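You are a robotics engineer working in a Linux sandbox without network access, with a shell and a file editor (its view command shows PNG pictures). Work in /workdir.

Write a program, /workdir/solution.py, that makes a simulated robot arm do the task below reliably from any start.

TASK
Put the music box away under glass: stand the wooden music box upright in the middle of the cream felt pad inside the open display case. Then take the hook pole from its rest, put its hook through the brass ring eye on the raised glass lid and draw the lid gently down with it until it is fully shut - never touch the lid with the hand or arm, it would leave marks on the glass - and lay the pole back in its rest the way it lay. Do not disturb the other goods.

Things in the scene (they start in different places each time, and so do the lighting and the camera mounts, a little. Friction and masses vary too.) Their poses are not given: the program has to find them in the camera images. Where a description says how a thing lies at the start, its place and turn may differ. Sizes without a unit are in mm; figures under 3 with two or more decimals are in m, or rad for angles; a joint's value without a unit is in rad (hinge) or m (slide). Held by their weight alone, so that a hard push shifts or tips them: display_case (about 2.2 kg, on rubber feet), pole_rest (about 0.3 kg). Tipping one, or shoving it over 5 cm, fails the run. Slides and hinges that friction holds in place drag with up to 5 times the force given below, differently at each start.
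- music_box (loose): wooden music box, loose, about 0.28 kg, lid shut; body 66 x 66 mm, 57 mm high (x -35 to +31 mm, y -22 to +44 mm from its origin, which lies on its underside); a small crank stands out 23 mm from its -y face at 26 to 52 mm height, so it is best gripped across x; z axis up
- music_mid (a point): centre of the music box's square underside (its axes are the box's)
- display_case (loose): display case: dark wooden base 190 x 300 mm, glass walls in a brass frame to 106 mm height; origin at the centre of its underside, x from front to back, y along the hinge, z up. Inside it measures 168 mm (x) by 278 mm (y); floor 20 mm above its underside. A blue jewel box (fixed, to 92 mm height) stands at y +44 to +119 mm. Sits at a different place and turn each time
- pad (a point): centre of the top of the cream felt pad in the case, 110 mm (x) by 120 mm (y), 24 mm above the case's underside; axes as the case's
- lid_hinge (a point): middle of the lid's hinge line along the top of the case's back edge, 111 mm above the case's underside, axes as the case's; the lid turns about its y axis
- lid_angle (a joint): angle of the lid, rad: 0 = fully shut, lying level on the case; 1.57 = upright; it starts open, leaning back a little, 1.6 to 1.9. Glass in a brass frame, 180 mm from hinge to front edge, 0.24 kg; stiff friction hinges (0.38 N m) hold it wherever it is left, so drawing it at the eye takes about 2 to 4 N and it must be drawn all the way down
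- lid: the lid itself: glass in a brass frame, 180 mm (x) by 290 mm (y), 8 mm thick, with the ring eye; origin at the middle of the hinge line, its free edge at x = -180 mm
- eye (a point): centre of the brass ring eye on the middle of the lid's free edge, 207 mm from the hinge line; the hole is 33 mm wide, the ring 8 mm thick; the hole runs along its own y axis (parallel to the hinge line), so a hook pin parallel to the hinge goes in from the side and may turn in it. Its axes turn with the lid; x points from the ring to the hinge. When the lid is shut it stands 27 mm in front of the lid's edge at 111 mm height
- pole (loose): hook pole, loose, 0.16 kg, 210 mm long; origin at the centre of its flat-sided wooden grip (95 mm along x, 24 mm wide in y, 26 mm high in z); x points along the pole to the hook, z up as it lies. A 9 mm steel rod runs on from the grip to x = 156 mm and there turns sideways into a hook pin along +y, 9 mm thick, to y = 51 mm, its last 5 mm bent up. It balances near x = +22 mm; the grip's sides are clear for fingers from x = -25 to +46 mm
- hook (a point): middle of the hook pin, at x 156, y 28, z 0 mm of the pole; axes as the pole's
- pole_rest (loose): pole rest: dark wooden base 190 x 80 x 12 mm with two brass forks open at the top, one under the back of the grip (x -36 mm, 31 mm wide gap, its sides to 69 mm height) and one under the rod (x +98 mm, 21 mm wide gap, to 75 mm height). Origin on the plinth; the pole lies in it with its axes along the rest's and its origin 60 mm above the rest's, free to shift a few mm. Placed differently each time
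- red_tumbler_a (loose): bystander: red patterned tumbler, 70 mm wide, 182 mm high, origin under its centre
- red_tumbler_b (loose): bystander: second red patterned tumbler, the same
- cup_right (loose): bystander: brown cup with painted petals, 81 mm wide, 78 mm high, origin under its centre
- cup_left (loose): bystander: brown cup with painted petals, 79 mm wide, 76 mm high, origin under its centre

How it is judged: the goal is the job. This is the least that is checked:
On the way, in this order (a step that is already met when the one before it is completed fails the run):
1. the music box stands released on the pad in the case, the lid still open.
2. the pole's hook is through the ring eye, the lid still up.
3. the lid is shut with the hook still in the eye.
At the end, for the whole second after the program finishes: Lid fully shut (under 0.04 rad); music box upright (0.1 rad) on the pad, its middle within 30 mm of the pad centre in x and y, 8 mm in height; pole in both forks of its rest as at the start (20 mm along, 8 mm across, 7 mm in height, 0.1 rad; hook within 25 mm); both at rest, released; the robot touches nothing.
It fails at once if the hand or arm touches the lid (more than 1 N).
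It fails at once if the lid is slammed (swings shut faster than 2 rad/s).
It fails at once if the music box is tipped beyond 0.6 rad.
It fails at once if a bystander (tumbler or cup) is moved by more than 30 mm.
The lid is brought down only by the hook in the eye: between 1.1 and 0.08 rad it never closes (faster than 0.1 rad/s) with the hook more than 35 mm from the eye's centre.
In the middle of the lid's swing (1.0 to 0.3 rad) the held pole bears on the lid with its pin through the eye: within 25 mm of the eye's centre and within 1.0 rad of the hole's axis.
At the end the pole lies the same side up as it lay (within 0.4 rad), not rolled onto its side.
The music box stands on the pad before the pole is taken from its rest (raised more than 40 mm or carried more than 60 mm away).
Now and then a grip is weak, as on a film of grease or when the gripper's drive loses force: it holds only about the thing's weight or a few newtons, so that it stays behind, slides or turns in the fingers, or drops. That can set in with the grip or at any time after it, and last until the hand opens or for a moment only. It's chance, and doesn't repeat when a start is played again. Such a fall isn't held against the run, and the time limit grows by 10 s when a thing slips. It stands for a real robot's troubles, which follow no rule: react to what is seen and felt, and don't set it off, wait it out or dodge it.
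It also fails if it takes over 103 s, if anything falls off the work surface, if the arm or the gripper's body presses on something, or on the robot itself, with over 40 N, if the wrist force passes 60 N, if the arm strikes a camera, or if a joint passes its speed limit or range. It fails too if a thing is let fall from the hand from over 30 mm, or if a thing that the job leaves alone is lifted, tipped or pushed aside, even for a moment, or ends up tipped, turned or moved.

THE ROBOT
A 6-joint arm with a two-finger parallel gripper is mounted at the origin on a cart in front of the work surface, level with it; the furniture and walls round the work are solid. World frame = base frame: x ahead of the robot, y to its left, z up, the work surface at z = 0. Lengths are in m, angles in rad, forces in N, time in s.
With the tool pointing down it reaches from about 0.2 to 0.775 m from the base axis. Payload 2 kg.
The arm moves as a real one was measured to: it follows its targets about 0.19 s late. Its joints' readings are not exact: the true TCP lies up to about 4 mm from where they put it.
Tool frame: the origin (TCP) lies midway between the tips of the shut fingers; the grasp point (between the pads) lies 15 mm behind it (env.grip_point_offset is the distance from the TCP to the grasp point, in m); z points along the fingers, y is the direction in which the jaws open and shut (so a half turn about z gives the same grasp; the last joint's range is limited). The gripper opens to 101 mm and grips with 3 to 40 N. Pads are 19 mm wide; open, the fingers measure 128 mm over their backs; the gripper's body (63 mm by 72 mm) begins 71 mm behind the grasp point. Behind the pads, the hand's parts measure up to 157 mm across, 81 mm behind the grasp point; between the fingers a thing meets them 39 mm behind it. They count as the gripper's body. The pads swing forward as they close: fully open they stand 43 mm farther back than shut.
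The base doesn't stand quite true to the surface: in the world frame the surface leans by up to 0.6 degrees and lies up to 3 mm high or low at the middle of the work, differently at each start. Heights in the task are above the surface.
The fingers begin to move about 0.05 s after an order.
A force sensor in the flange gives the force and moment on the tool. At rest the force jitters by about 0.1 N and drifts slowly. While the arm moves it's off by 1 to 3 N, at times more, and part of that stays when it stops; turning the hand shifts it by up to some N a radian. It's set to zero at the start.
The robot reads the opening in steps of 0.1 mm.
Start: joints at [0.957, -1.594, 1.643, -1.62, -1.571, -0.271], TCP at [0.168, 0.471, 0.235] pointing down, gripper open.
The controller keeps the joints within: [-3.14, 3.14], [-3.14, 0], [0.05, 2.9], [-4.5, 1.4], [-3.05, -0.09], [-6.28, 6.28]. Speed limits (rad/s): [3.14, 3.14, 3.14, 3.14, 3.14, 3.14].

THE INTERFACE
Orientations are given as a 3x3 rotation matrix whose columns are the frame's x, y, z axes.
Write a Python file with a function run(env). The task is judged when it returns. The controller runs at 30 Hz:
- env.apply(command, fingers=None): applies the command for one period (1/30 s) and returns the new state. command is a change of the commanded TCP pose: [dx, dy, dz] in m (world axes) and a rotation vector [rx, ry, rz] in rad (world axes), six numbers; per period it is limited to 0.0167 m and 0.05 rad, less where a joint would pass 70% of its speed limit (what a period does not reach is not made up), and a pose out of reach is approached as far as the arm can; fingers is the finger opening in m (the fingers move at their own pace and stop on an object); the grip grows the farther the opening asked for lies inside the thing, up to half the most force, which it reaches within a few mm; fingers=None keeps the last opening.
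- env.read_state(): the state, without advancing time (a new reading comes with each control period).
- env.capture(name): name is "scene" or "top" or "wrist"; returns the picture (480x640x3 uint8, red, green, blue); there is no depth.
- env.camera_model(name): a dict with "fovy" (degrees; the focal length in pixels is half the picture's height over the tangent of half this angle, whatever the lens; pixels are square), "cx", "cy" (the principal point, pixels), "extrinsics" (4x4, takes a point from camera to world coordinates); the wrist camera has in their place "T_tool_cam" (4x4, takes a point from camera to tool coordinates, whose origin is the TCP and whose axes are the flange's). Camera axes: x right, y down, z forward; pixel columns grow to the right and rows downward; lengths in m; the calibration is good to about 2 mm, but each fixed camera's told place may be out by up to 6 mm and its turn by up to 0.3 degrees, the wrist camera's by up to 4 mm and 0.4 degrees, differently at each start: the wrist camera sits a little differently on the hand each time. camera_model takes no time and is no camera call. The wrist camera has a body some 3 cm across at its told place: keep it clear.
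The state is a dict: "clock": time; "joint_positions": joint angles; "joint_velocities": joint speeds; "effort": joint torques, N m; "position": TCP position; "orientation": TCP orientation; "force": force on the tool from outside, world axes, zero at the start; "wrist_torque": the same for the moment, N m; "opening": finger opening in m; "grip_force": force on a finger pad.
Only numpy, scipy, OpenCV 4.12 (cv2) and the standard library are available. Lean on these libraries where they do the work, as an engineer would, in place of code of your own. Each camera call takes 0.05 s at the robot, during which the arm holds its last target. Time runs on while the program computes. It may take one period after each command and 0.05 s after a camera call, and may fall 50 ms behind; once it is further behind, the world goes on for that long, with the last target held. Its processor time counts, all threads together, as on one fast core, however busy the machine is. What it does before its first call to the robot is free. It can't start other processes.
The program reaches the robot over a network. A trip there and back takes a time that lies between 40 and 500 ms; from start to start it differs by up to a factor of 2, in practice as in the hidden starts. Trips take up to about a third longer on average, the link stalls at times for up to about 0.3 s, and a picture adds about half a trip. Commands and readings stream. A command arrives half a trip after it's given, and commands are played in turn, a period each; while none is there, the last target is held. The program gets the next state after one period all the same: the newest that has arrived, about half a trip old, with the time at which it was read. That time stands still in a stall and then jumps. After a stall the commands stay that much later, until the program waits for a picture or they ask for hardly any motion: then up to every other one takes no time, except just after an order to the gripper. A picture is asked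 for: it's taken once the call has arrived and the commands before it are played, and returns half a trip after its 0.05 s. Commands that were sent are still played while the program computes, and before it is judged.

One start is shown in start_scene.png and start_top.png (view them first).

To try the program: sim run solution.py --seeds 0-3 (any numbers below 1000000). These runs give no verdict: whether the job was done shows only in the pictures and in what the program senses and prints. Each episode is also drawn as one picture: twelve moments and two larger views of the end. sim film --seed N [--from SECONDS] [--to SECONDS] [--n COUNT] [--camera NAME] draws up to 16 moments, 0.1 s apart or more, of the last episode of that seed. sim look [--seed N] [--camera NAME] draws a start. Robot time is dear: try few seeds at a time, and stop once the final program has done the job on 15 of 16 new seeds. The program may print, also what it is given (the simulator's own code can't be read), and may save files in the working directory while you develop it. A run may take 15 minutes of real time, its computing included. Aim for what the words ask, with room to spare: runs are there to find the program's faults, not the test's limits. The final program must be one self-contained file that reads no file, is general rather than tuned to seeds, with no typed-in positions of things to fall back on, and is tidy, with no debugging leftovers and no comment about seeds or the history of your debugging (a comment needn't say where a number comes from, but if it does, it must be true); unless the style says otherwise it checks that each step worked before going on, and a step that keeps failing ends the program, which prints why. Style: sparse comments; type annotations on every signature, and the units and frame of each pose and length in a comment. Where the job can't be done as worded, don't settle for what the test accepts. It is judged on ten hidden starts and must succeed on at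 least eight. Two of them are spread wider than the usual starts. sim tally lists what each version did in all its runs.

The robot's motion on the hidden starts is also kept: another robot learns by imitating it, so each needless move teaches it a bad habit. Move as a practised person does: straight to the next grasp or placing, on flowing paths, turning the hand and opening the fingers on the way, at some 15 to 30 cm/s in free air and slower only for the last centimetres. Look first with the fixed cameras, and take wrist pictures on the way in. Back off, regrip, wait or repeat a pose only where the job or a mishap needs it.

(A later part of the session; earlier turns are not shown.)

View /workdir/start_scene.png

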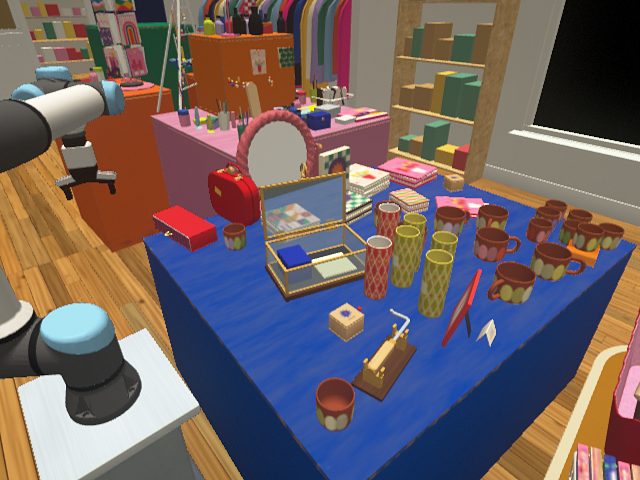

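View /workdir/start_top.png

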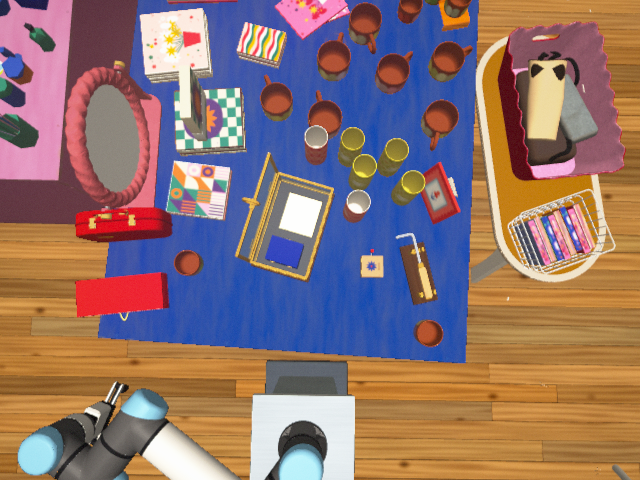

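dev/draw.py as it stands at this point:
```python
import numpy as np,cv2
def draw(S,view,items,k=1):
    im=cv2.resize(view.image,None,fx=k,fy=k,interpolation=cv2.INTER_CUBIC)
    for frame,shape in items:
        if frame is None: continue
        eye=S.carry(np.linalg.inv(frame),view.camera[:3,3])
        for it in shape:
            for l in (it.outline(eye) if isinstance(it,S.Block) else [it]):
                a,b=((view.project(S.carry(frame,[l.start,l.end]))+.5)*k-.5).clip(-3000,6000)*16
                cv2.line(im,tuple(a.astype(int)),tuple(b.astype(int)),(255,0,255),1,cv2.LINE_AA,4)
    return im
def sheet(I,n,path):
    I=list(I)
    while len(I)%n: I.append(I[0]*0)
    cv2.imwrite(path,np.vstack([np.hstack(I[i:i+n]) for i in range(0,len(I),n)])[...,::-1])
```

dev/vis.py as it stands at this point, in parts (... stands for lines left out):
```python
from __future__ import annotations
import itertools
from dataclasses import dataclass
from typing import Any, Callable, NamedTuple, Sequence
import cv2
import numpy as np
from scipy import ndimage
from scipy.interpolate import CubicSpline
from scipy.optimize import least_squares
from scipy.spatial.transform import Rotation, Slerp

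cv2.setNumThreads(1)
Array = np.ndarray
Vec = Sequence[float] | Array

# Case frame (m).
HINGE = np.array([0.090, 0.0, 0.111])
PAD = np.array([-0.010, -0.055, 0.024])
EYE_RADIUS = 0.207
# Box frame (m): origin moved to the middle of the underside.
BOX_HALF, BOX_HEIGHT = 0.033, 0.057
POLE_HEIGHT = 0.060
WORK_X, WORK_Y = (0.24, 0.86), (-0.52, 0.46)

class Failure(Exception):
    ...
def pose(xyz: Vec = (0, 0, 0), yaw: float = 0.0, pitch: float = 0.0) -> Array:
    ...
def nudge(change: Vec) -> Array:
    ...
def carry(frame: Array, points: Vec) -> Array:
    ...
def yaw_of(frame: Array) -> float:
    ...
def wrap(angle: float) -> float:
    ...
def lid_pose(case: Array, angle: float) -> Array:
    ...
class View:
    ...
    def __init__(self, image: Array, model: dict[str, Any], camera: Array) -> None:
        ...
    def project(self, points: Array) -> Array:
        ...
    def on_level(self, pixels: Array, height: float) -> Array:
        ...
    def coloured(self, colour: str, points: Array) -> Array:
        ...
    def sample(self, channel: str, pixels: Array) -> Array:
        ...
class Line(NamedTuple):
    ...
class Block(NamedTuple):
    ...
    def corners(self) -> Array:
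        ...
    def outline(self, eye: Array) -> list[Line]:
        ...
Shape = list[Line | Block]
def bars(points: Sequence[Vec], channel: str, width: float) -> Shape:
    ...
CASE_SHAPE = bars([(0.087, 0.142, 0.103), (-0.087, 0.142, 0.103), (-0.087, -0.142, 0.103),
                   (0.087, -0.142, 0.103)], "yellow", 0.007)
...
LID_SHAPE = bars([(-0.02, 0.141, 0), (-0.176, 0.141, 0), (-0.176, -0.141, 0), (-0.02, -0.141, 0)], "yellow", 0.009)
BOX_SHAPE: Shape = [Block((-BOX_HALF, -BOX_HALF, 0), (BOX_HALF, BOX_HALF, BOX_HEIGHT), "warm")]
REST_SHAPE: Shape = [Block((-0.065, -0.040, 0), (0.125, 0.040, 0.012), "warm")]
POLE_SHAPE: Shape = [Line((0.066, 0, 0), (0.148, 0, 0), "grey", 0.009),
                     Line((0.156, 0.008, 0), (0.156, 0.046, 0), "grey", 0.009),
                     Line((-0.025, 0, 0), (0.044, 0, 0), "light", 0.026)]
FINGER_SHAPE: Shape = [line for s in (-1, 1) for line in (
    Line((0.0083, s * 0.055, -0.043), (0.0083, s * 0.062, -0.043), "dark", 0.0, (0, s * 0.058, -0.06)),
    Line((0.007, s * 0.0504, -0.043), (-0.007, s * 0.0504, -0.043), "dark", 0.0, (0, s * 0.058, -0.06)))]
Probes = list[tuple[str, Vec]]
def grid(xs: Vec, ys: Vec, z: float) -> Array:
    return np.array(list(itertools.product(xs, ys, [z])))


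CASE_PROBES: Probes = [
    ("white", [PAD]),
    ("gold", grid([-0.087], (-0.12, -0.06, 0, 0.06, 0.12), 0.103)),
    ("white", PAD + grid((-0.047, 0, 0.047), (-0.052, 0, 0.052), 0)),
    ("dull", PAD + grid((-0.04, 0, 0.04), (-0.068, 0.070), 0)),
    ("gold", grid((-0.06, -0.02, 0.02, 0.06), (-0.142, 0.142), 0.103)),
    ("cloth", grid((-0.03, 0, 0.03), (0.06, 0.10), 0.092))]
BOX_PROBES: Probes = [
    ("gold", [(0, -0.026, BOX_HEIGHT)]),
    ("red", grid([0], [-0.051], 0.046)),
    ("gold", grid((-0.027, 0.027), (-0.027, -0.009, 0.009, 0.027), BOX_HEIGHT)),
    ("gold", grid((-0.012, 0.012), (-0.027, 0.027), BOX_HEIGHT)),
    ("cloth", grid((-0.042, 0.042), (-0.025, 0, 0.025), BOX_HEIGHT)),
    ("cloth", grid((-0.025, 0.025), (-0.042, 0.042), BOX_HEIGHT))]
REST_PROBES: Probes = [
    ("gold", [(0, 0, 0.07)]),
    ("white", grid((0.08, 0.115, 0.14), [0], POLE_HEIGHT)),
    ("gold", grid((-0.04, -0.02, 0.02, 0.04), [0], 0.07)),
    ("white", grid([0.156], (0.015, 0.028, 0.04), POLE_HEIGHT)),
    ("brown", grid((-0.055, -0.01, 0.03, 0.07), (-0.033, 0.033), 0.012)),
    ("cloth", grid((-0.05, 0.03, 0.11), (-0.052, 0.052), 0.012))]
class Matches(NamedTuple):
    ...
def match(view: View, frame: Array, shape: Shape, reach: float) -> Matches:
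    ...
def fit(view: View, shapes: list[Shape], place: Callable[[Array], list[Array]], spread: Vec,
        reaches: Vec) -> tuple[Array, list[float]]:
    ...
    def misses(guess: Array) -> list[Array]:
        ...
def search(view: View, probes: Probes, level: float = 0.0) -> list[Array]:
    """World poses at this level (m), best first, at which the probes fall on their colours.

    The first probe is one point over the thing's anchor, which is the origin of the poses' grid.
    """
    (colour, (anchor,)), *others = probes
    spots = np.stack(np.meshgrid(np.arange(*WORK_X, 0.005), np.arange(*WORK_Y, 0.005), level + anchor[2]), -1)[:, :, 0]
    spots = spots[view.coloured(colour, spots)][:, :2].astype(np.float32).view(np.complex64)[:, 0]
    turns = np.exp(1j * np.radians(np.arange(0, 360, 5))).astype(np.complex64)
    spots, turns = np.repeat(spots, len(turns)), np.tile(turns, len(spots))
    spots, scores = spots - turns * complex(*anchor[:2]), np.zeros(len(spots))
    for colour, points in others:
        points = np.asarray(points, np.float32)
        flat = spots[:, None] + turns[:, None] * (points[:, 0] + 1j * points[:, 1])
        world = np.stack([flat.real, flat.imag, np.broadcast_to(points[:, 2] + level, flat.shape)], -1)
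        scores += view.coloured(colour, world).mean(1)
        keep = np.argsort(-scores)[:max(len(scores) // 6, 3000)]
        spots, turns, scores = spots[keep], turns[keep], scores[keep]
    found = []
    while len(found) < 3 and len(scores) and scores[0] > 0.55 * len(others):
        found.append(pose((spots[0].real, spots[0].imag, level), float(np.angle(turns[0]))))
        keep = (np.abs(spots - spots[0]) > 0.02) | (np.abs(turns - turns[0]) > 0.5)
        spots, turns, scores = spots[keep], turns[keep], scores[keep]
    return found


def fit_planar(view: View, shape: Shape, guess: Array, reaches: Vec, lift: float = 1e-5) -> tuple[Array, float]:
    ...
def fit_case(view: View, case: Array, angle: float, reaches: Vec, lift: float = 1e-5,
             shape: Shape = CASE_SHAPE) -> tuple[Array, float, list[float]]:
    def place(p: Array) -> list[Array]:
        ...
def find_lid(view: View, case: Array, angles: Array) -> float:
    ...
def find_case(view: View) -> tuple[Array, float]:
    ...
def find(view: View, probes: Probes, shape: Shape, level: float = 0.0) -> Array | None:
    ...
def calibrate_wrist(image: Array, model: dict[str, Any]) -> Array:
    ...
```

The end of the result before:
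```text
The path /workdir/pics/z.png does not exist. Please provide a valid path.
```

```bash
cd /workdir; cat > dev/t1.py <<'E'
import pickle,glob,sys,numpy as np,time
import vis as S
from vis import *
from draw import *
np.set_printoptions(suppress=True,precision=4,linewidth=200)
D=[pickle.load(open(f,'rb')) for f in sorted(glob.glob('/workdir/data/p_*.pkl'))]
pl=lambda T:np.r_[T[:3,3],yaw_of(T)]
for d in D[:3]:
    top=View(d['top'],d['top_m'],d['top_m']['extrinsics'])
    t=time.time();G=search(top,BOX_PROBES);print(time.time()-t)
    for g in G:
        b,sh=fit_planar(top,BOX_SHAPE,g,(.008,.005));print(pl(g),pl(b),sh)
d=D[0];print(d['top'][285,300:335])
E
python3 dev/t1.py
```

```text
0.0645749568939209
[0.2683 0.2949 0.     2.8798] [0.2613 0.2954 0.     3.035 ] 0.3181818181818182
[ 0.2701  0.3183  0.     -1.8326] [ 0.2628  0.3171  0.     -1.6659] 0.22727272727272727
[0.2683 0.2549 0.     2.8798] [0.2601 0.2519 0.     2.9403] 0.13636363636363635
0.05742979049682617
[ 0.3791 -0.1773  0.      1.6581] [ 0.3772 -0.1795  0.      1.6773] 1.0
[ 0.8201 -0.3287  0.      0.6109] [ 0.8195 -0.3318  0.      0.6768] 0.5714285714285714
[ 0.8284 -0.3366  0.     -0.7854] [ 0.8271 -0.3377  0.     -0.7628] 0.6818181818181818
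0.06504321098327637
[ 0.4844 -0.0295  0.      1.7453] [ 0.4825 -0.0274  0.      1.7528] 1.0
[ 0.2767  0.2951  0.     -0.2618] [ 0.2708  0.2982  0.     -0.0648] 0.3181818181818182
[ 0.276   0.3686  0.     -0.4363] [ 0.2741  0.3659 -0.     -0.1061] 0.3181818181818182
[[108  68 115]
 [231  31  23]
 [243  37  27]
 [236  51  54]
 [118  95 118]
 [ 99 111 138]
 [115 121 142]
 [183 157 138]
 [249 222 131]
 [249 224 139]
 [249 224 138]
 [249 224 137]
 [248 224 141]
 [245 218 146]
 [202 178 160]
 [101 115 173]
 [ 72  92 175]
 [ 95  87 162]
 [131  86 154]
 [ 86  87 168]
 [ 71  92 173]
 [126 127 168]
 [213 184 154]
 [246 220 141]
 [249 224 136]
 [249 225 138]
 [249 225 140]
 [249 226 140]
 [243 216 139]
 [ 98 116 160]
 [ 42  87 168]
 [ 37  85 168]
 [ 39  83 167]
 [ 38  81 163]
 [ 42  87 170]]
```

```bash
cd /workdir; python3 - <<'E'
s=open('dev/vis.py').read()
s=s.replace("scores += view.coloured(colour, world).mean(1)","scores += np.log(0.1 + 0.9 * view.coloured(colour, world).mean(1))")
s=s.replace("scores[0] > 0.55 * len(others)","scores[0] > -0.7 * len(others)")
s=s.replace('''    ("red", grid([0], [-0.051], 0.046)),
    ("gold", grid((-0.027, 0.027), (-0.027, -0.009, 0.009, 0.027), BOX_HEIGHT)),
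    ("gold", grid((-0.012, 0.012), (-0.027, 0.027), BOX_HEIGHT)),
''','''    ("cloth", grid((-0.006, 0.006), (-0.006, 0.006), BOX_HEIGHT)),
    ("gold", grid((-0.026, 0.026), (-0.026, -0.009, 0.009, 0.026), BOX_HEIGHT)),
    ("red", grid([0], [-0.051], 0.046)),
    ("gold", grid((-0.012, 0.012), (-0.026, 0.026), BOX_HEIGHT)),
''')
open('dev/vis.py','w').write(s)
E
python3 dev/t1.py | head -8;  python3 dev/geo.py
```

View /workdir/pics/z.png

```text
0.15871310234069824
[ 0.4755 -0.0156  0.      2.9671] [ 0.4777 -0.0158  0.      3.0791] 1.0
[ 0.6194  0.3511  0.     -1.9199] [ 0.6239  0.3553  0.     -1.8611] 0.22727272727272727
[ 0.3009  0.1677  0.     -1.6581] [ 0.3014  0.1708  0.     -1.5639] 0.375
0.1121525764465332
[ 0.379  -0.175   0.      1.5708] [ 0.3771 -0.1795  0.      1.6725] 1.0
[ 0.316   0.285   0.     -1.5708] [ 0.316   0.285   0.     -1.5708] 0.0
[ 0.4789 -0.4856  0.     -0.3491] [ 0.4863 -0.4828 -0.     -0.3341] 0.18181818181818182
calib 1.0 [-0.0001 -0.0027 -0.002   0.0002  0.     -0.0017]
[[-0.998  -0.0624  0.      0.4777]
 [ 0.0624 -0.998   0.     -0.0158]
 [ 0.      0.      1.      0.    ]
 [ 0.      0.      0.      1.    ]] [[ 0.9997 -0.0258  0.      0.5037]
 [ 0.0258  0.9997  0.     -0.1908]
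 [ 0.      0.      1.     -0.    ]
 [ 0.      0.      0.      1.    ]]
[ 0.5537  0.1694 -0.      1.4236] 1.689179931956317
case [ 0.5555  0.1701 -0.0093  1.4285] [ 0.0184 -0.0005  0.0061 -0.0018] [1. 1. 1.]
 box [ 0.4777 -0.0158  0.      3.0893] 1.0
 rest [ 0.5037 -0.1908 -0.      0.0259] 1.0
 pole [ 0.5008 -0.1919  0.06    0.0307] 1.0
case [ 0.5596  0.1619 -0.0031  1.4458] [0.0075 0.     0.0056 0.0007] [1.  1.  0.8]
 box [ 0.4854 -0.0237  0.      3.1153] 0.8636363636363636
 rest [ 0.5037 -0.1908 -0.      0.0258] 0.0
 pole [ 0.5037 -0.1908  0.06    0.0258] 0.0
case [ 0.5614  0.1641 -0.0018  1.443 ] [-0.0038 -0.0025  0.0057 -0.0004] [1.   1.   0.85]
 box [ 0.4777 -0.0158  0.      3.0791] 0.0
 rest [ 0.5037 -0.1908 -0.      0.0258] 0.0
 pole [ 0.5037 -0.1908  0.06    0.0258] 0.0
case [ 0.5597  0.1633 -0.0047  1.4464] [-0.1084  0.0003  0.0062  0.0219] [1.  1.  0.9]
 box [ 0.4847 -0.0209 -0.      3.1132] 0.9047619047619048
 rest [ 0.5122 -0.1976 -0.      0.0413] 1.0
 pole [ 0.5093 -0.1963  0.06    0.0322] 1.0
case [ 0.5586  0.1625 -0.0021  1.448 ] [ 0.     -0.0007  0.0057  0.    ] [1. 1. 0.]
 box [ 0.4843 -0.0239  0.      3.1166] 0.8285714285714286
 rest [ 0.5037 -0.1908 -0.      0.0258] 0.0
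 pole [ 0.5037 -0.1908  0.06    0.0258] 0.0
case [ 0.5582  0.1643 -0.0018  1.4434] [-0.      0.0085  0.0061  0.    ] [1.   0.93 0.  ]
 box [ 0.4834 -0.0236 -0.      3.1092] 0.9
 rest [ 0.5037 -0.1908 -0.      0.0258] 0.0
 pole [ 0.5037 -0.1908  0.06    0.0258] 0.0
case [ 0.5522  0.1671 -0.0003  1.4472] [-0.      0.0056  0.0012  0.    ] [1.   0.94 0.  ]
 box [ 0.4817 -0.021  -0.      3.1081] 0.9285714285714286
 rest [ 0.5114 -0.197  -0.      0.0414] 0.9032258064516129
 pole [ 0.5037 -0.1908  0.06    0.0258] 0.0
case [ 0.5518  0.1665 -0.0004  1.438 ] [-0.     -0.0033  0.0016  0.    ] [0.5 1.  0. ]
 box [ 0.4801 -0.0225 -0.      3.1079] 1.0
 rest [ 0.5083 -0.197  -0.      0.0386] 0.9032258064516129
 pole [ 0.504  -0.1977  0.06    0.0415] 0.9666666666666667
case [ 0.5505  0.1657 -0.0012  1.4389] [ 0.     -0.0041  0.0028  0.    ] [0. 1. 0.]
 box [ 0.4801 -0.0238 -0.      3.1049] 1.0
 rest [ 0.5063 -0.1973 -0.      0.0353] 0.75
 pole [ 0.5044 -0.1982  0.06    0.0428] 1.0
case [ 0.5537  0.1694 -0.      1.4236] [0. 0. 0. 0.] [0. 0. 0.]
 box [ 0.4808 -0.0252 -0.      3.1103] 0.7916666666666666
 rest [ 0.5103 -0.1996 -0.      0.044 ] 0.6170212765957447
 pole [ 0.5052 -0.1985  0.06    0.0356] 0.975609756097561
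case [ 0.5537  0.1694 -0.      1.4236] [0. 0. 0. 0.] [0. 0. 0.]
 box [ 0.4777 -0.0158  0.      3.0791] 0.0
 rest [ 0.5083 -0.1952 -0.      0.0333] 0.6346153846153846
 pole [ 0.5055 -0.1961  0.06    0.0419] 0.9047619047619048
```

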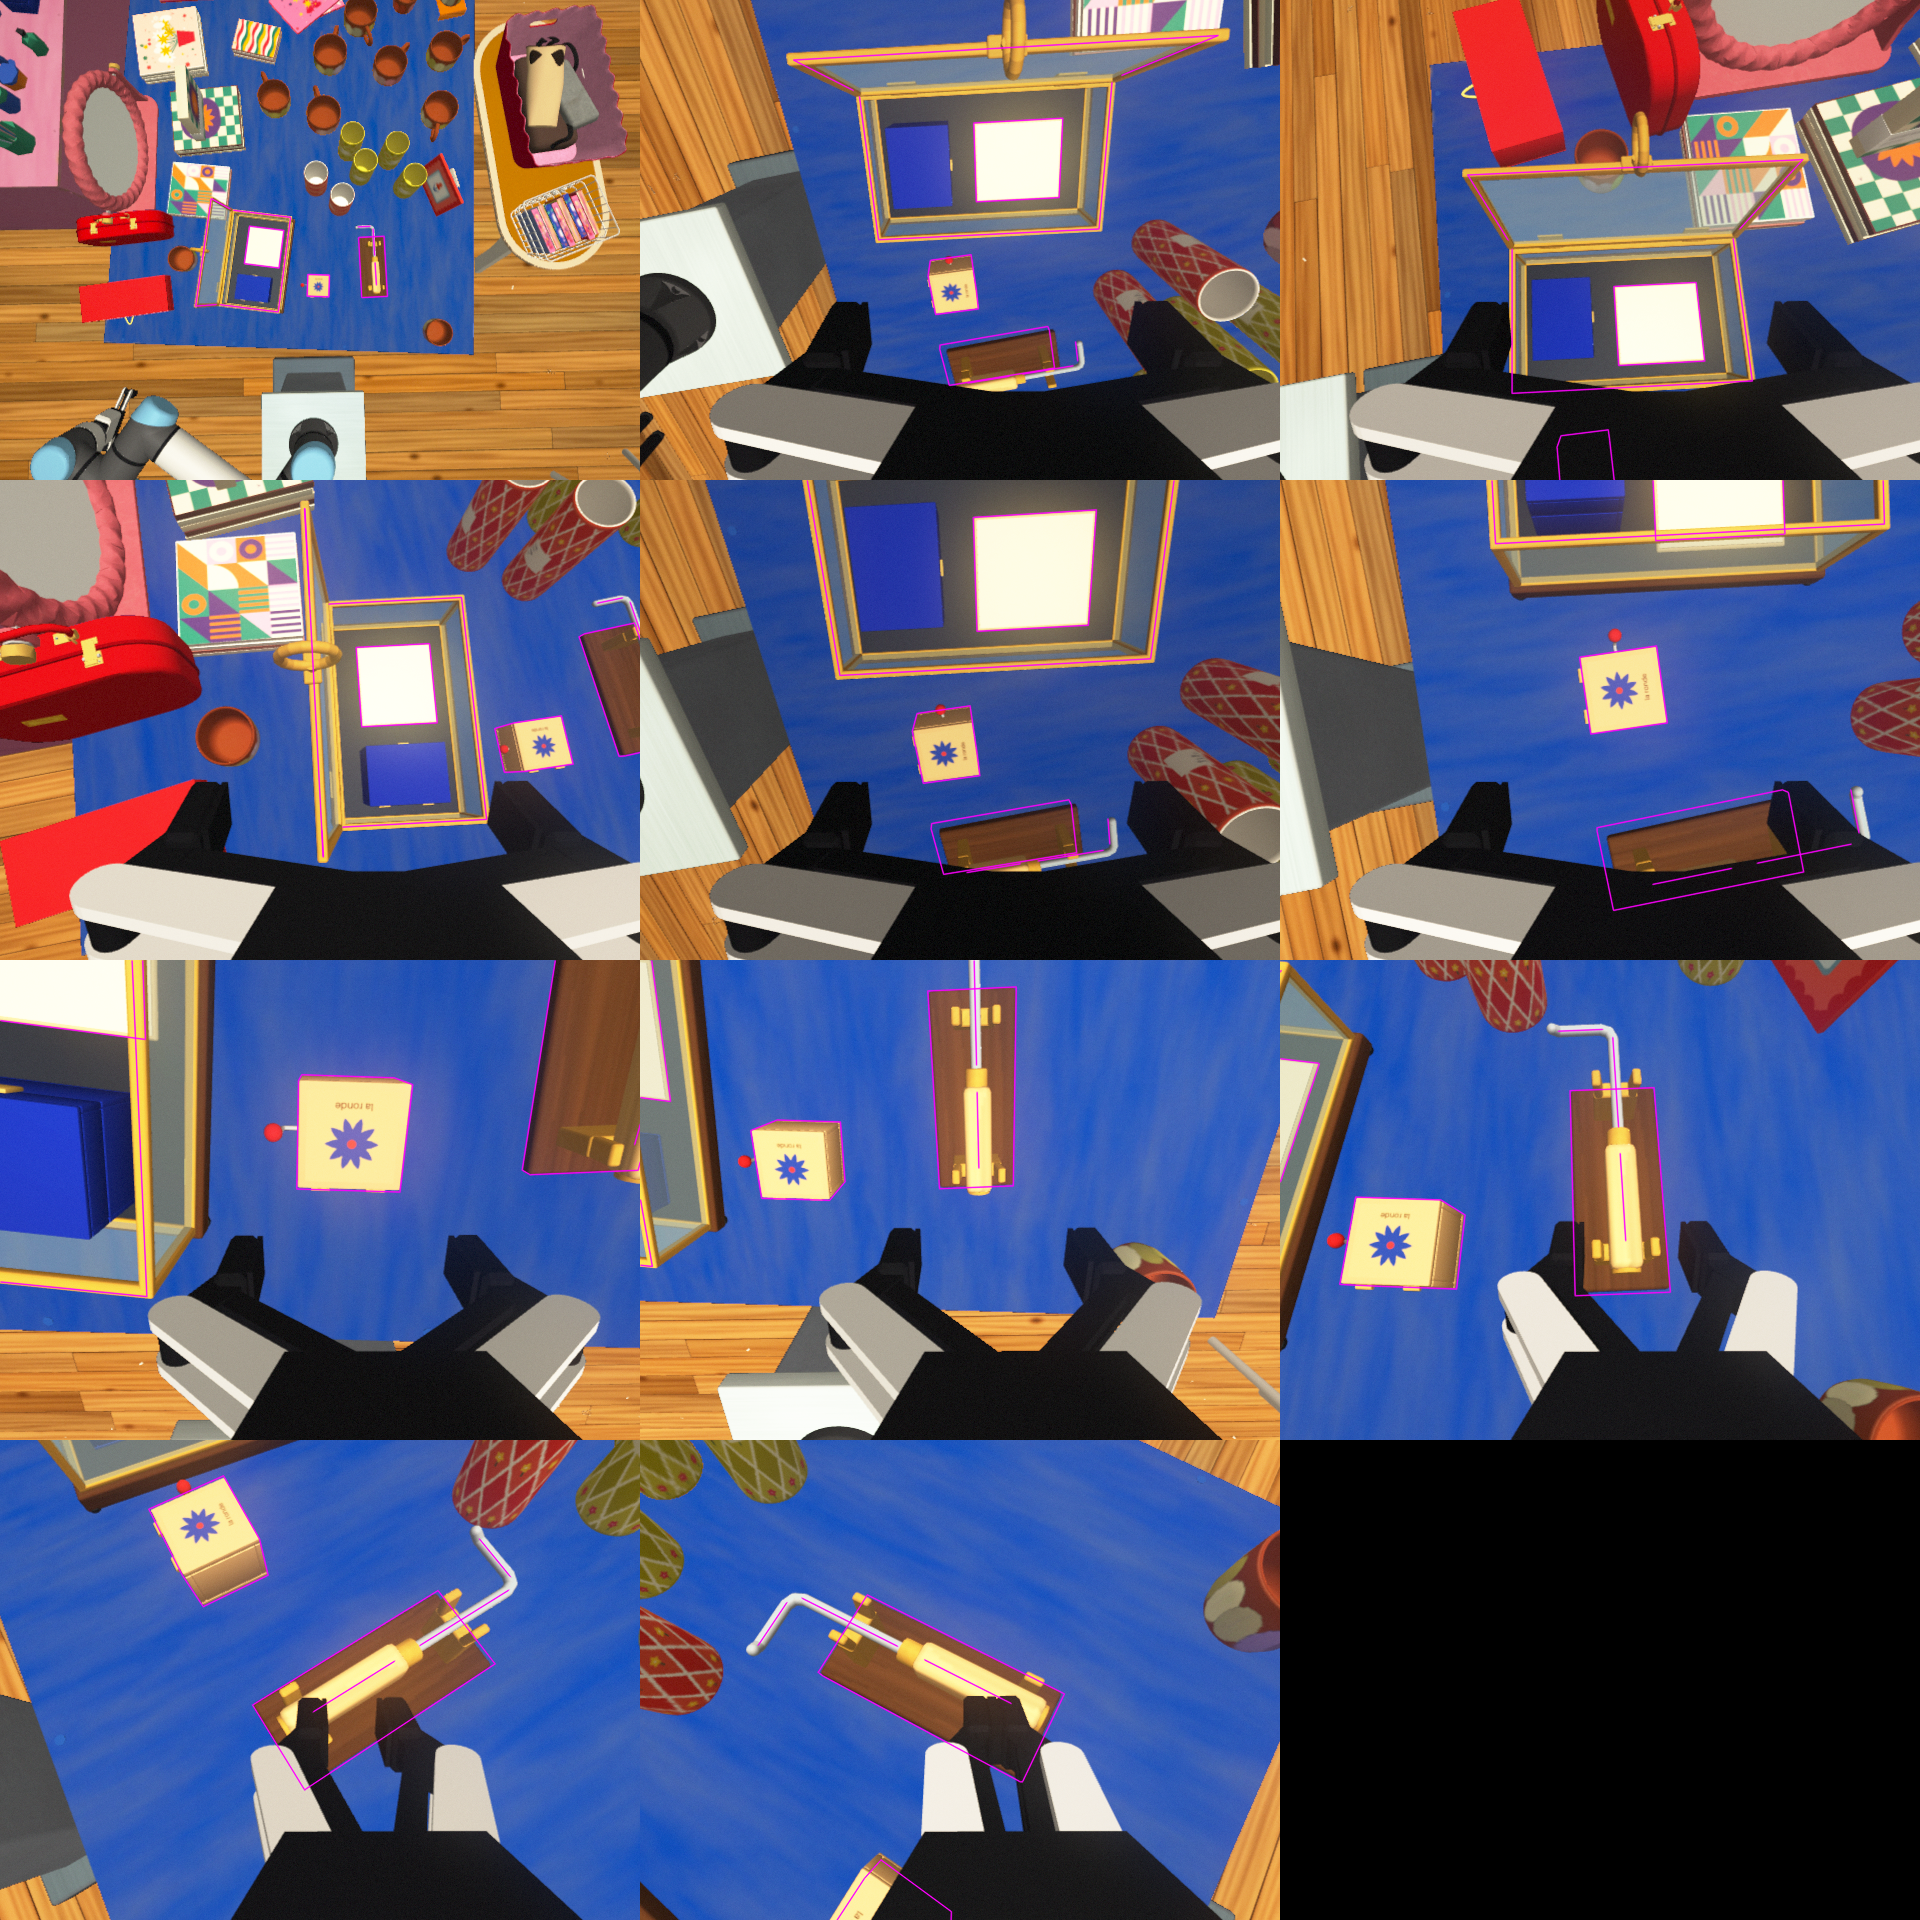

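```bash
cd /workdir; sed -i 's/PAD = np.array(\[-0.010, -0.055/PAD = np.array([-0.010, -0.050/' dev/vis.py; cat > dev/geo2.py <<'E'
exec(open('/workdir/dev/geo.py').read().split("I=[]")[0])
case=pose((.5596,.162,-.002),1.4458);ang=1.69
Ws=[W[3],W[4],W[5],W[6]]
for w in Ws: w.rows=370
K=[0.]
def proj(self,points):
    l=(points-self.camera[:3,3])@self.camera[:3,:3];x=l[...,:2]/np.maximum(l[...,2:],1e-3)
    return self.centre+self.focal*x*(1+K[0]*np.minimum((x*x).sum(-1,keepdims=True),1.5))
View.project=proj
ring=bars([(-.207+.0205*np.cos(a),0,.0205*np.sin(a)) for a in np.linspace(.7,2*np.pi-.7,9)],'yellow',.008)
x=np.zeros(12+6*4)
def frames(x,i):
    m=case@nudge(x[12+6*i:18+6*i]); L=m@pose((x[2],0,0))@lid_pose(np.eye(4),ang+x[1])
    sc=np.diag([1+x[5],1+x[6],1,1]);sl=np.diag([1+x[7],1+x[8],1,1])
    return [m@sc,m@pose((x[3],x[4],0)),L@sl]
SH=[CASE_SHAPE[:3],CASE_SHAPE[3:],LID_SHAPE]
for it in range(4):
    M=[[match(w,f,s,.006 if it<2 else .003) for f,s in zip(frames(x,i),SH)] for i,w in enumerate(Ws)]
    def res(x):
        K[0]=x[0]
        return np.concatenate([np.sum((w.project(carry(f,m.points))-m.pixels)*m.normals,1) for i,w in enumerate(Ws) for f,m in zip(frames(x,i),M[i])]+[x[12:]/.004,x[:12]*.1])
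    r=least_squares(res,x,loss='soft_l1',f_scale=.3,x_scale=.01);x=r.x;print(x[:9],np.median(abs(r.fun)))
print(x[12:].reshape(-1,6))
sheet([draw(S,w,list(zip(frames(x,i),SH))+[(case@nudge(x[12+6*i:18+6*i])@pose((x[2],0,0))@lid_pose(np.eye(4),ang+x[1]),ring)],2)[:600] for i,w in enumerate(Ws[:3])],1,'/workdir/pics/z.png')
E
python3 dev/geo2.py; cat > dev/t1.py <<'E'
import pickle,glob,sys,numpy as np,time
import vis as S
from vis import *
from draw import *
np.set_printoptions(suppress=True,precision=3,linewidth=200)
D=[pickle.load(open(f,'rb')) for f in sorted(glob.glob('/workdir/data/p_*.pkl'))]
pl=lambda T:np.r_[T[:2,3],yaw_of(T)]
for d in D:
    t=time.time();top=View(d['top'],d['top_m'],d['top_m']['extrinsics'])
    box=find(top,BOX_PROBES,BOX_SHAPE);rest=find(top,REST_PROBES,REST_SHAPE);case,a=find_case(top)
    p,_=fit_planar(top,POLE_SHAPE,rest@pose((0,0,.06)),(.008,.005))
    print(pl(case),round(a,2),pl(box),pl(rest),pl(np.linalg.inv(rest)@p),round(time.time()-t,2),end=' ');calibrate_wrist(d['wrist'],d['wrist_m'])
E
python3 dev/t1.py
```

View /workdir/pics/z.png

```text
calib 1.0 [-0.0001 -0.0027 -0.002   0.0002  0.     -0.0017]
[[-0.998  -0.0624  0.      0.4777]
 [ 0.0624 -0.998   0.     -0.0158]
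 [ 0.      0.      1.      0.    ]
 [ 0.      0.      0.      1.    ]] [[ 0.9997 -0.0258  0.      0.5037]
 [ 0.0258  0.9997  0.     -0.1908]
 [ 0.      0.      1.     -0.    ]
 [ 0.      0.      0.      1.    ]]
[ 0.5546  0.1692 -0.      1.4261] 1.6895302251363242
[-0.0002  0.0024  0.0012  0.0002  0.0003  0.0017  0.0058  0.0359 -0.0034] 0.10225933620573344
[-0.0007  0.0041  0.0011  0.0001  0.0003  0.0025  0.0057  0.0262 -0.001 ] 0.10021296945603222
[-0.0004  0.0027  0.0011  0.0001  0.0003  0.0025  0.0057  0.0313 -0.0021] 0.10277882628829742
[-0.0004  0.0027  0.0012  0.0001  0.0003  0.0024  0.0057  0.0308 -0.0019] 0.09886472505190022
[[-0.0006 -0.0001 -0.0034  0.0006 -0.0003  0.0004]
 [ 0.0001 -0.0021 -0.0042  0.0004 -0.0063 -0.    ]
 [ 0.0012  0.0008 -0.0031  0.0046  0.0014  0.    ]
 [-0.0004  0.0012 -0.0016  0.0061  0.0054  0.0004]]
[0.555 0.169 1.426] 1.69 [ 0.478 -0.016  3.079] [ 0.504 -0.191  0.026] [-0.003 -0.001  0.005] 0.36 calib 1.0 [-0.    -0.003 -0.002  0.     0.    -0.002]
[0.497 0.144 1.101] 1.85 [ 0.377 -0.179  1.673] [ 0.558 -0.32   0.02 ] [ 0.004 -0.002  0.013] 0.31 calib 1.0 [-0.001  0.001 -0.003  0.    -0.    -0.003]
[0.628 0.103 1.13 ] 1.77 [ 0.482 -0.027  1.753] [ 0.566 -0.313 -0.114] [ 0.002 -0.001  0.01 ] 0.3 calib 1.0 [-0.002  0.001 -0.001 -0.     0.     0.005]
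[0.476 0.163 1.307] 1.63 [ 0.541 -0.165  0.427] [ 0.542 -0.28   0.117] [-0.003 -0.002  0.015] 0.26 calib 1.0 [ 0.002  0.    -0.003 -0.    -0.     0.001]
[0.506 0.185 1.119] 1.78 [ 0.456 -0.126 -3.048] [ 0.555 -0.235  0.182] [ 0.001 -0.001  0.009] 0.25 calib 1.0 [ 0.002  0.     0.002  0.     0.    -0.002]
[0.571 0.095 1.195] 1.61 [ 0.407 -0.163  0.881] [ 0.55  -0.233 -0.23 ] [ 0.004 -0.002  0.01 ] 0.26 calib 1.0 [ 0.004  0.001  0.001 -0.    -0.     0.003]
[0.541 0.128 1.232] 1.9 [ 0.42  -0.105  1.74 ] [ 0.525 -0.197  0.094] [-0.002 -0.001  0.009] 0.26 calib 1.0 [ 0.002  0.001 -0.004  0.    -0.    -0.002]
[0.542 0.102 1.185] 1.68 [ 0.471 -0.181 -0.249] [ 0.509 -0.404  0.153] [-0.001 -0.002  0.016] 0.25 calib 1.0 [ 0.001 -0.001 -0.002  0.    -0.    -0.003]
[0.502 0.185 1.367] 1.82 [ 0.46  -0.007 -2.03 ] [ 0.6   -0.277 -0.238] [ 0.    -0.001  0.011] 0.27 calib 1.0 [ 0.002  0.002 -0.003 -0.    -0.     0.001]
[0.528 0.117 1.375] 1.87 [ 0.543 -0.181 -1.245] [ 0.539 -0.311 -0.196] [ 0.001 -0.001  0.012] 0.23 calib 1.0 [ 0.001 -0.001 -0.002 -0.     0.     0.004]
[0.481 0.017 1.109] 1.64 [ 0.351 -0.243  2.465] [ 0.516 -0.23   0.225] [0.001 0.    0.003] 0.23 calib 1.0 [-0.002  0.001 -0.001 -0.     0.     0.003]
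[0.494 0.1   1.147] 1.75 [ 0.395 -0.169 -3.006] [ 0.488 -0.313 -0.041] [ 0.004 -0.002  0.013] 0.26 calib 1.0 [-0.001 -0.003  0.001  0.     0.    -0.002]
[0.573 0.119 1.191] 1.62 [ 0.447 -0.026  0.484] [ 0.576 -0.346  0.205] [ 0.005 -0.003  0.017] 0.25 calib 1.0 [ 0.002  0.002 -0.003 -0.     0.     0.002]
[0.642 0.088 1.162] 1.7 [ 0.471 -0.05  -1.768] [ 0.534 -0.327  0.192] [ 0.003 -0.002  0.019] 0.2 calib 1.0 [ 0.003 -0.    -0.004 -0.    -0.     0.   ]
[0.486 0.205 1.406] 1.79 [0.503 0.004 1.516] [ 0.498 -0.355 -0.013] [ 0.001 -0.002  0.016] 0.25 calib 1.0 [-0.     0.001 -0.002 -0.    -0.     0.001]
[0.505 0.09  1.116] 1.76 [ 0.403 -0.183 -2.339] [ 0.512 -0.291 -0.02 ] [ 0.004 -0.002  0.007] 0.25 calib 1.0 [ 0.002 -0.004 -0.004 -0.     0.     0.001]
```

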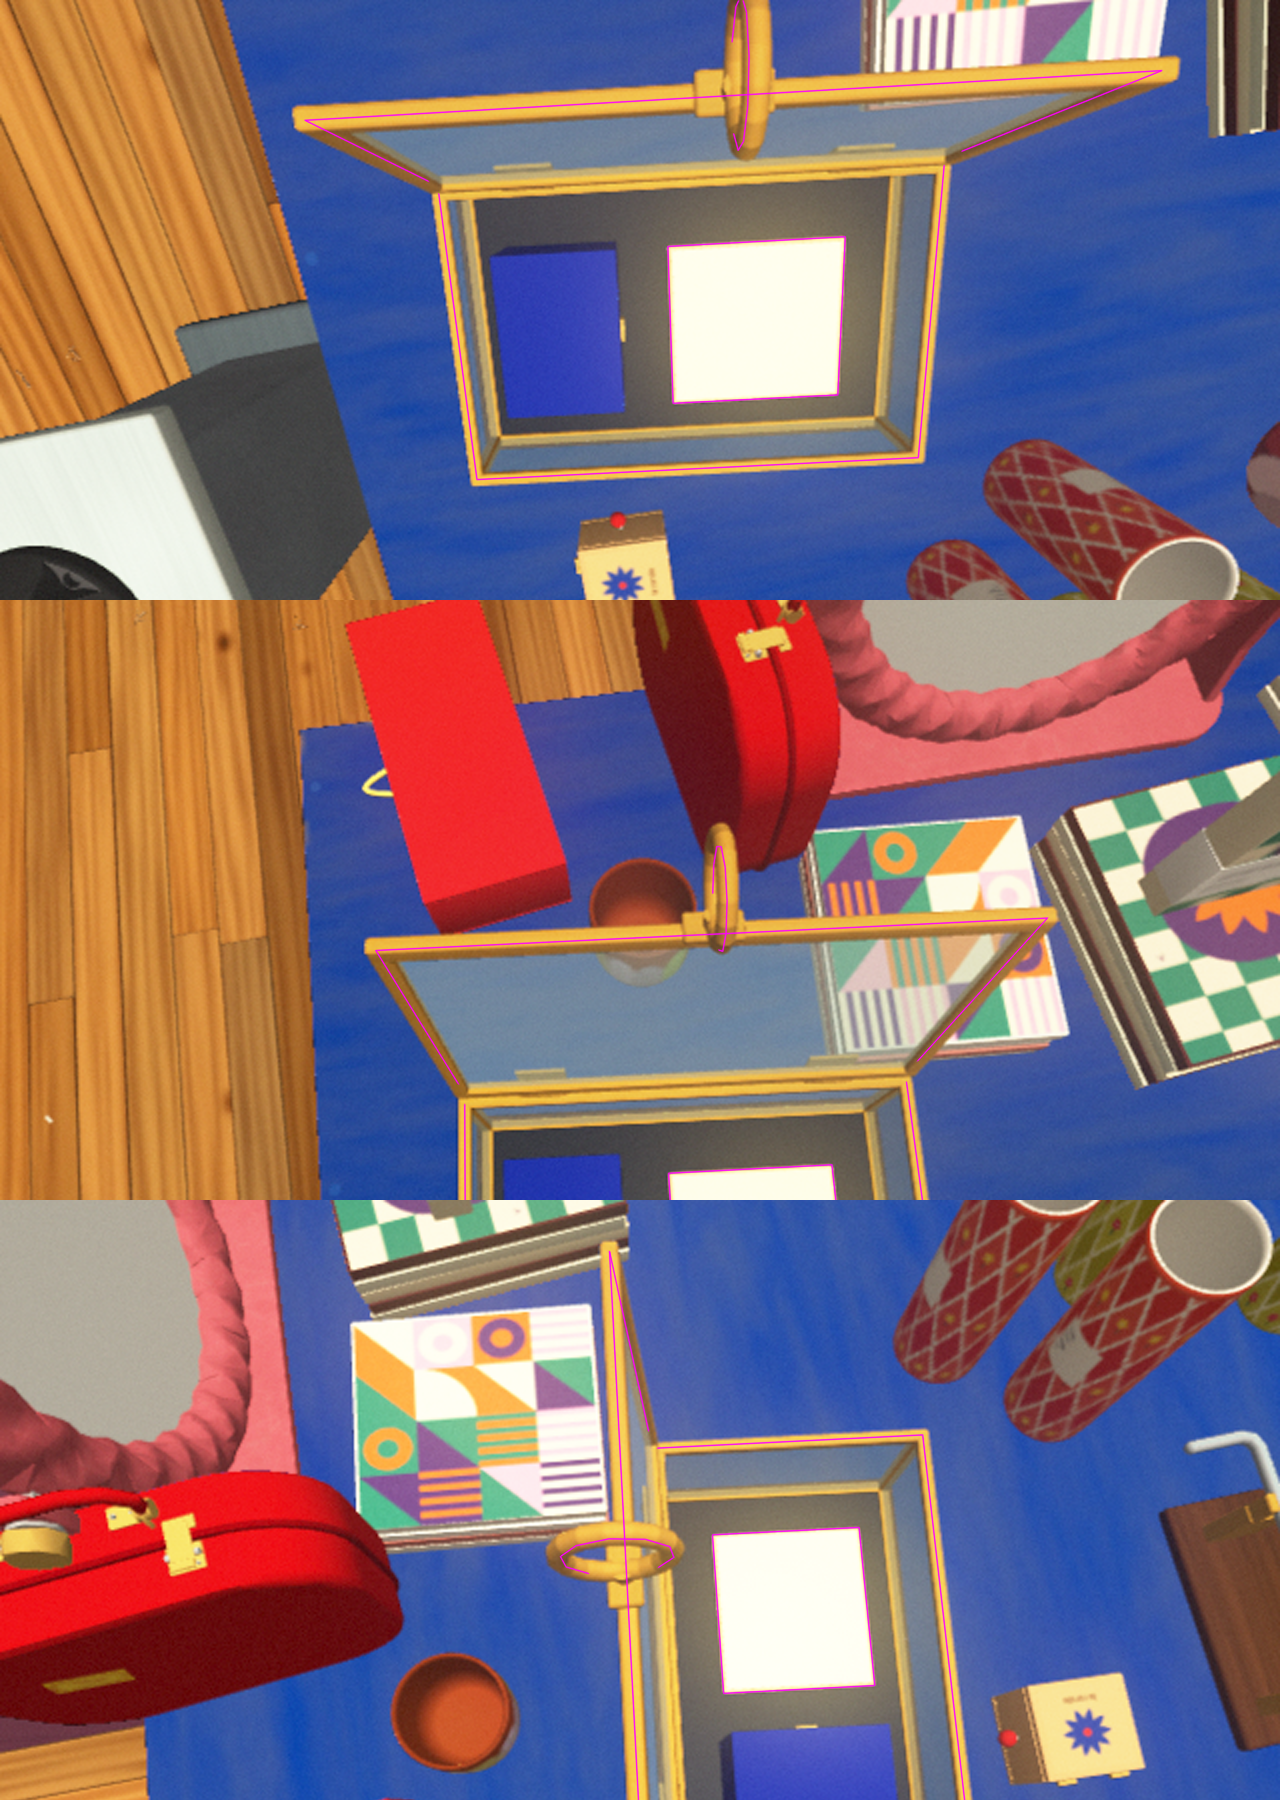

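```bash
cd /workdir; cat > dev/geo3.py <<'E'
exec(open('/workdir/dev/geo.py').read().split("I=[]")[0])
case=pose((.5596,.162,-.004),1.4458);ang=1.69
Ws=[W[3],W[4],W[5],W[6]]
for w in Ws: w.rows=370
ring=bars([(.0205*np.cos(a),0,.0205*np.sin(a)) for a in np.linspace(.7,2*np.pi-.7,9)],'yellow',.008)
disc=[Line((.0245*np.cos(a-.15),0,.0245*np.sin(a-.15)),(.0245*np.cos(a+.15),0,.0245*np.sin(a+.15)),'yellow',0,(0,0,0)) for a in (1.2,1.5,1.8,2.1,4.1,4.4,4.7,5.0)]
x=np.zeros(12+6*4)
def frames(x,i):
    m=case@nudge(x[12+6*i:18+6*i]); L=m@pose((x[2],0,0))@lid_pose(np.eye(4),ang+x[1])
    sc=pose((0,0,x[0]))@np.diag([1+x[5],1+x[6],1,1]);sl=np.diag([1+x[7],1+x[8],1,1])
    return [m@sc,m@pose((x[3],x[4],0)),L@sl,L@pose((-.207+x[9],0,x[10]))]
SH=[CASE_SHAPE[:3],CASE_SHAPE[3:],LID_SHAPE,ring]
for it in range(4):
    M=[[match(w,f,s if (s is not ring or i==2) else [],.006 if it<2 else .003) for f,s in zip(frames(x,i),SH)] for i,w in enumerate(Ws)]
    def res(x):
        return np.concatenate([np.sum((w.project(carry(f,m.points))-m.pixels)*m.normals,1) for i,w in enumerate(Ws) for f,m in zip(frames(x,i),M[i])]+[x[12:]/.004,x[:12]*.1])
    r=least_squares(res,x,loss='soft_l1',f_scale=.3,x_scale=.01);x=r.x;print(x[:11],np.median(abs(r.fun)))
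print(np.sqrt(np.diag(np.linalg.pinv(r.jac.T@r.jac)))[:11]*.3)
print(x[12:].reshape(-1,6))
E
python3 dev/geo3.py | tail -8
cat > dev/reach.py <<'E'
import numpy as np
from vis import pose
def ik(T):
    d1,a2,a3,d4,d5,d6=.163,.425,.392,.134,.1,.333
    z=T[:3,2];w=T[:3,3]-d6*z
    q1=np.arctan2(w[1],w[0])-np.arcsin(d4/np.hypot(*w[:2]))
    n=np.array([-np.sin(q1),np.cos(q1),0]);f=np.array([np.cos(q1),np.sin(q1),0])
    q5=-np.arccos(z@n); a=np.cross(z,n);a/=np.linalg.norm(a)
    e=w-d5*a-d4*n-[0,0,d1]
    return np.linalg.norm(e),q5,e[2]+d1,w
FL=np.diag([1.,-1,-1,1])
cases=[(.555,.169,1.426),(.628,.103,1.13),(.642,.088,1.162),(.68,.2,1.0),(.66,.2,1.4),(.45,0,1.0)]
for name,pts in dict(pull=[(109,15),(60,0),(45,-5),(30,-5)],push=[(60,110),(45,85),(45,95),(30,70),(30,80),(0,60),(0,75),(0,90)]).items():
  for beta in (35,45):
    for phi,al in pts:
        o=[]
        for c in cases:
            C=pose((c[0],c[1],0),c[2]);p=np.radians(phi)
            T=C@pose((.09-.207*np.cos(p),0,.111+.207*np.sin(p)),0,np.radians(al))@pose((-.156+.025,-.025,0),0,-np.radians(beta))@FL@pose((0,0,.013))
            r=ik(T);o.append('%.3f/%.2f/%.2f'%r[:3])
        print(name,beta,phi,al,*o)
E
cd dev; python3 reach.py
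```

```text
[ 0.0056  0.0028  0.0003  0.0001 -0.0002 -0.0186 -0.0069  0.0411 -0.0109 -0.0133 -0.0012] 0.08657435980580579
[ 0.0054  0.0011  0.0003  0.0001 -0.0002 -0.0183 -0.0066  0.0484 -0.013  -0.0124 -0.0009] 0.08196517478146825
[ 0.0054  0.0011  0.0003  0.0001 -0.0002 -0.0183 -0.0066  0.0464 -0.0119 -0.0127 -0.0009] 0.08310722245243544
[0.0007 0.0019 0.0008 0.0007 0.0001 0.0087 0.0017 0.0065 0.0032 0.0011 0.0002]
[[-0.0006  0.0004 -0.0012  0.0012  0.0013  0.0002]
 [ 0.0001 -0.0015 -0.0018  0.0011 -0.009   0.0001]
 [ 0.0013  0.0014 -0.0012 -0.0004  0.0039  0.0001]
 [-0.0005  0.0015 -0.0006  0.0035 -0.0005  0.0013]]
pull 35 109 15 0.662/-1.22/0.64 0.688/-1.23/0.63 0.701/-1.23/0.63 0.723/-1.27/0.62 0.740/-1.23/0.64 0.570/-1.22/0.64
pull 35 60 0 0.607/-1.01/0.58 0.592/-0.97/0.57 0.616/-0.98/0.57 0.562/-0.97/0.54 0.667/-0.98/0.57 0.516/-1.06/0.59
pull 35 45 -5 0.587/-0.97/0.53 0.561/-0.91/0.52 0.588/-0.92/0.52 0.510/-0.87/0.49 0.643/-0.92/0.52 0.493/-1.04/0.54
pull 35 30 -5 0.572/-0.99/0.49 0.541/-0.93/0.48 0.570/-0.93/0.48 0.480/-0.87/0.45 0.628/-0.93/0.48 0.473/-1.07/0.50
pull 45 109 15 0.638/-1.05/0.62 0.655/-1.06/0.61 0.671/-1.05/0.61 0.678/-1.11/0.59 0.713/-1.05/0.61 0.546/-1.05/0.62
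pull 45 60 0 0.603/-0.88/0.56 0.577/-0.82/0.54 0.604/-0.83/0.54 0.529/-0.79/0.51 0.657/-0.83/0.55 0.513/-0.96/0.57
pull 45 45 -5 0.589/-0.86/0.50 0.553/-0.78/0.49 0.583/-0.79/0.49 0.483/-0.70/0.46 0.640/-0.79/0.49 0.494/-0.97/0.51
pull 45 30 -5 0.578/-0.89/0.46 0.538/-0.80/0.45 0.569/-0.81/0.45 0.459/-0.71/0.42 0.629/-0.81/0.45 0.479/-1.01/0.47
push 35 60 110 0.865/-2.45/0.59 0.946/-2.35/0.59 0.944/-2.39/0.59 1.054/-2.19/0.59 0.961/-2.45/0.59 0.787/-2.33/0.59
push 35 45 85 0.762/-2.33/0.64 0.831/-2.25/0.65 0.832/-2.28/0.65 0.923/-2.12/0.66 0.853/-2.32/0.64 0.685/-2.27/0.65
push 35 45 95 0.785/-2.41/0.61 0.860/-2.33/0.62 0.860/-2.36/0.62 0.960/-2.17/0.63 0.879/-2.41/0.61 0.708/-2.33/0.62
push 35 30 70 0.685/-2.15/0.62 0.741/-2.11/0.63 0.747/-2.13/0.63 0.814/-2.03/0.64 0.775/-2.15/0.62 0.599/-2.14/0.62
push 35 30 80 0.705/-2.29/0.60 0.771/-2.23/0.61 0.774/-2.25/0.61 0.856/-2.11/0.63 0.799/-2.28/0.61 0.622/-2.25/0.61
push 35 0 60 0.590/-2.00/0.52 0.635/-1.99/0.53 0.646/-1.99/0.53 0.693/-1.93/0.54 0.683/-2.00/0.52 0.486/-2.00/0.52
push 35 0 75 0.619/-2.24/0.51 0.681/-2.19/0.52 0.687/-2.20/0.51 0.762/-2.08/0.53 0.718/-2.22/0.51 0.521/-2.21/0.51
push 35 0 90 0.655/-2.42/0.48 0.731/-2.34/0.49 0.733/-2.36/0.48 0.828/-2.19/0.50 0.758/-2.40/0.48 0.563/-2.36/0.48
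push 45 60 110 0.855/-2.39/0.63 0.934/-2.30/0.63 0.932/-2.34/0.63 1.040/-2.16/0.63 0.948/-2.39/0.63 0.781/-2.29/0.63
push 45 45 85 0.754/-2.20/0.66 0.817/-2.15/0.67 0.820/-2.17/0.67 0.901/-2.04/0.68 0.843/-2.19/0.67 0.676/-2.17/0.67
push 45 45 95 0.775/-2.31/0.64 0.846/-2.24/0.65 0.847/-2.27/0.65 0.940/-2.11/0.66 0.867/-2.30/0.64 0.699/-2.25/0.65
push 45 30 70 0.681/-2.00/0.64 0.728/-1.97/0.64 0.735/-1.98/0.64 0.789/-1.91/0.65 0.767/-1.99/0.64 0.593/-1.99/0.64
push 45 30 80 0.699/-2.15/0.63 0.757/-2.11/0.64 0.762/-2.12/0.63 0.833/-2.02/0.65 0.789/-2.14/0.63 0.615/-2.13/0.63
push 45 0 60 0.586/-1.83/0.53 0.621/-1.83/0.54 0.634/-1.83/0.54 0.664/-1.80/0.55 0.674/-1.83/0.54 0.482/-1.83/0.53
push 45 0 75 0.612/-2.08/0.53 0.665/-2.05/0.54 0.673/-2.06/0.53 0.734/-1.98/0.55 0.707/-2.07/0.53 0.513/-2.07/0.53
push 45 0 90 0.644/-2.29/0.50 0.713/-2.23/0.51 0.716/-2.25/0.51 0.802/-2.11/0.52 0.744/-2.28/0.50 0.550/-2.25/0.51
```

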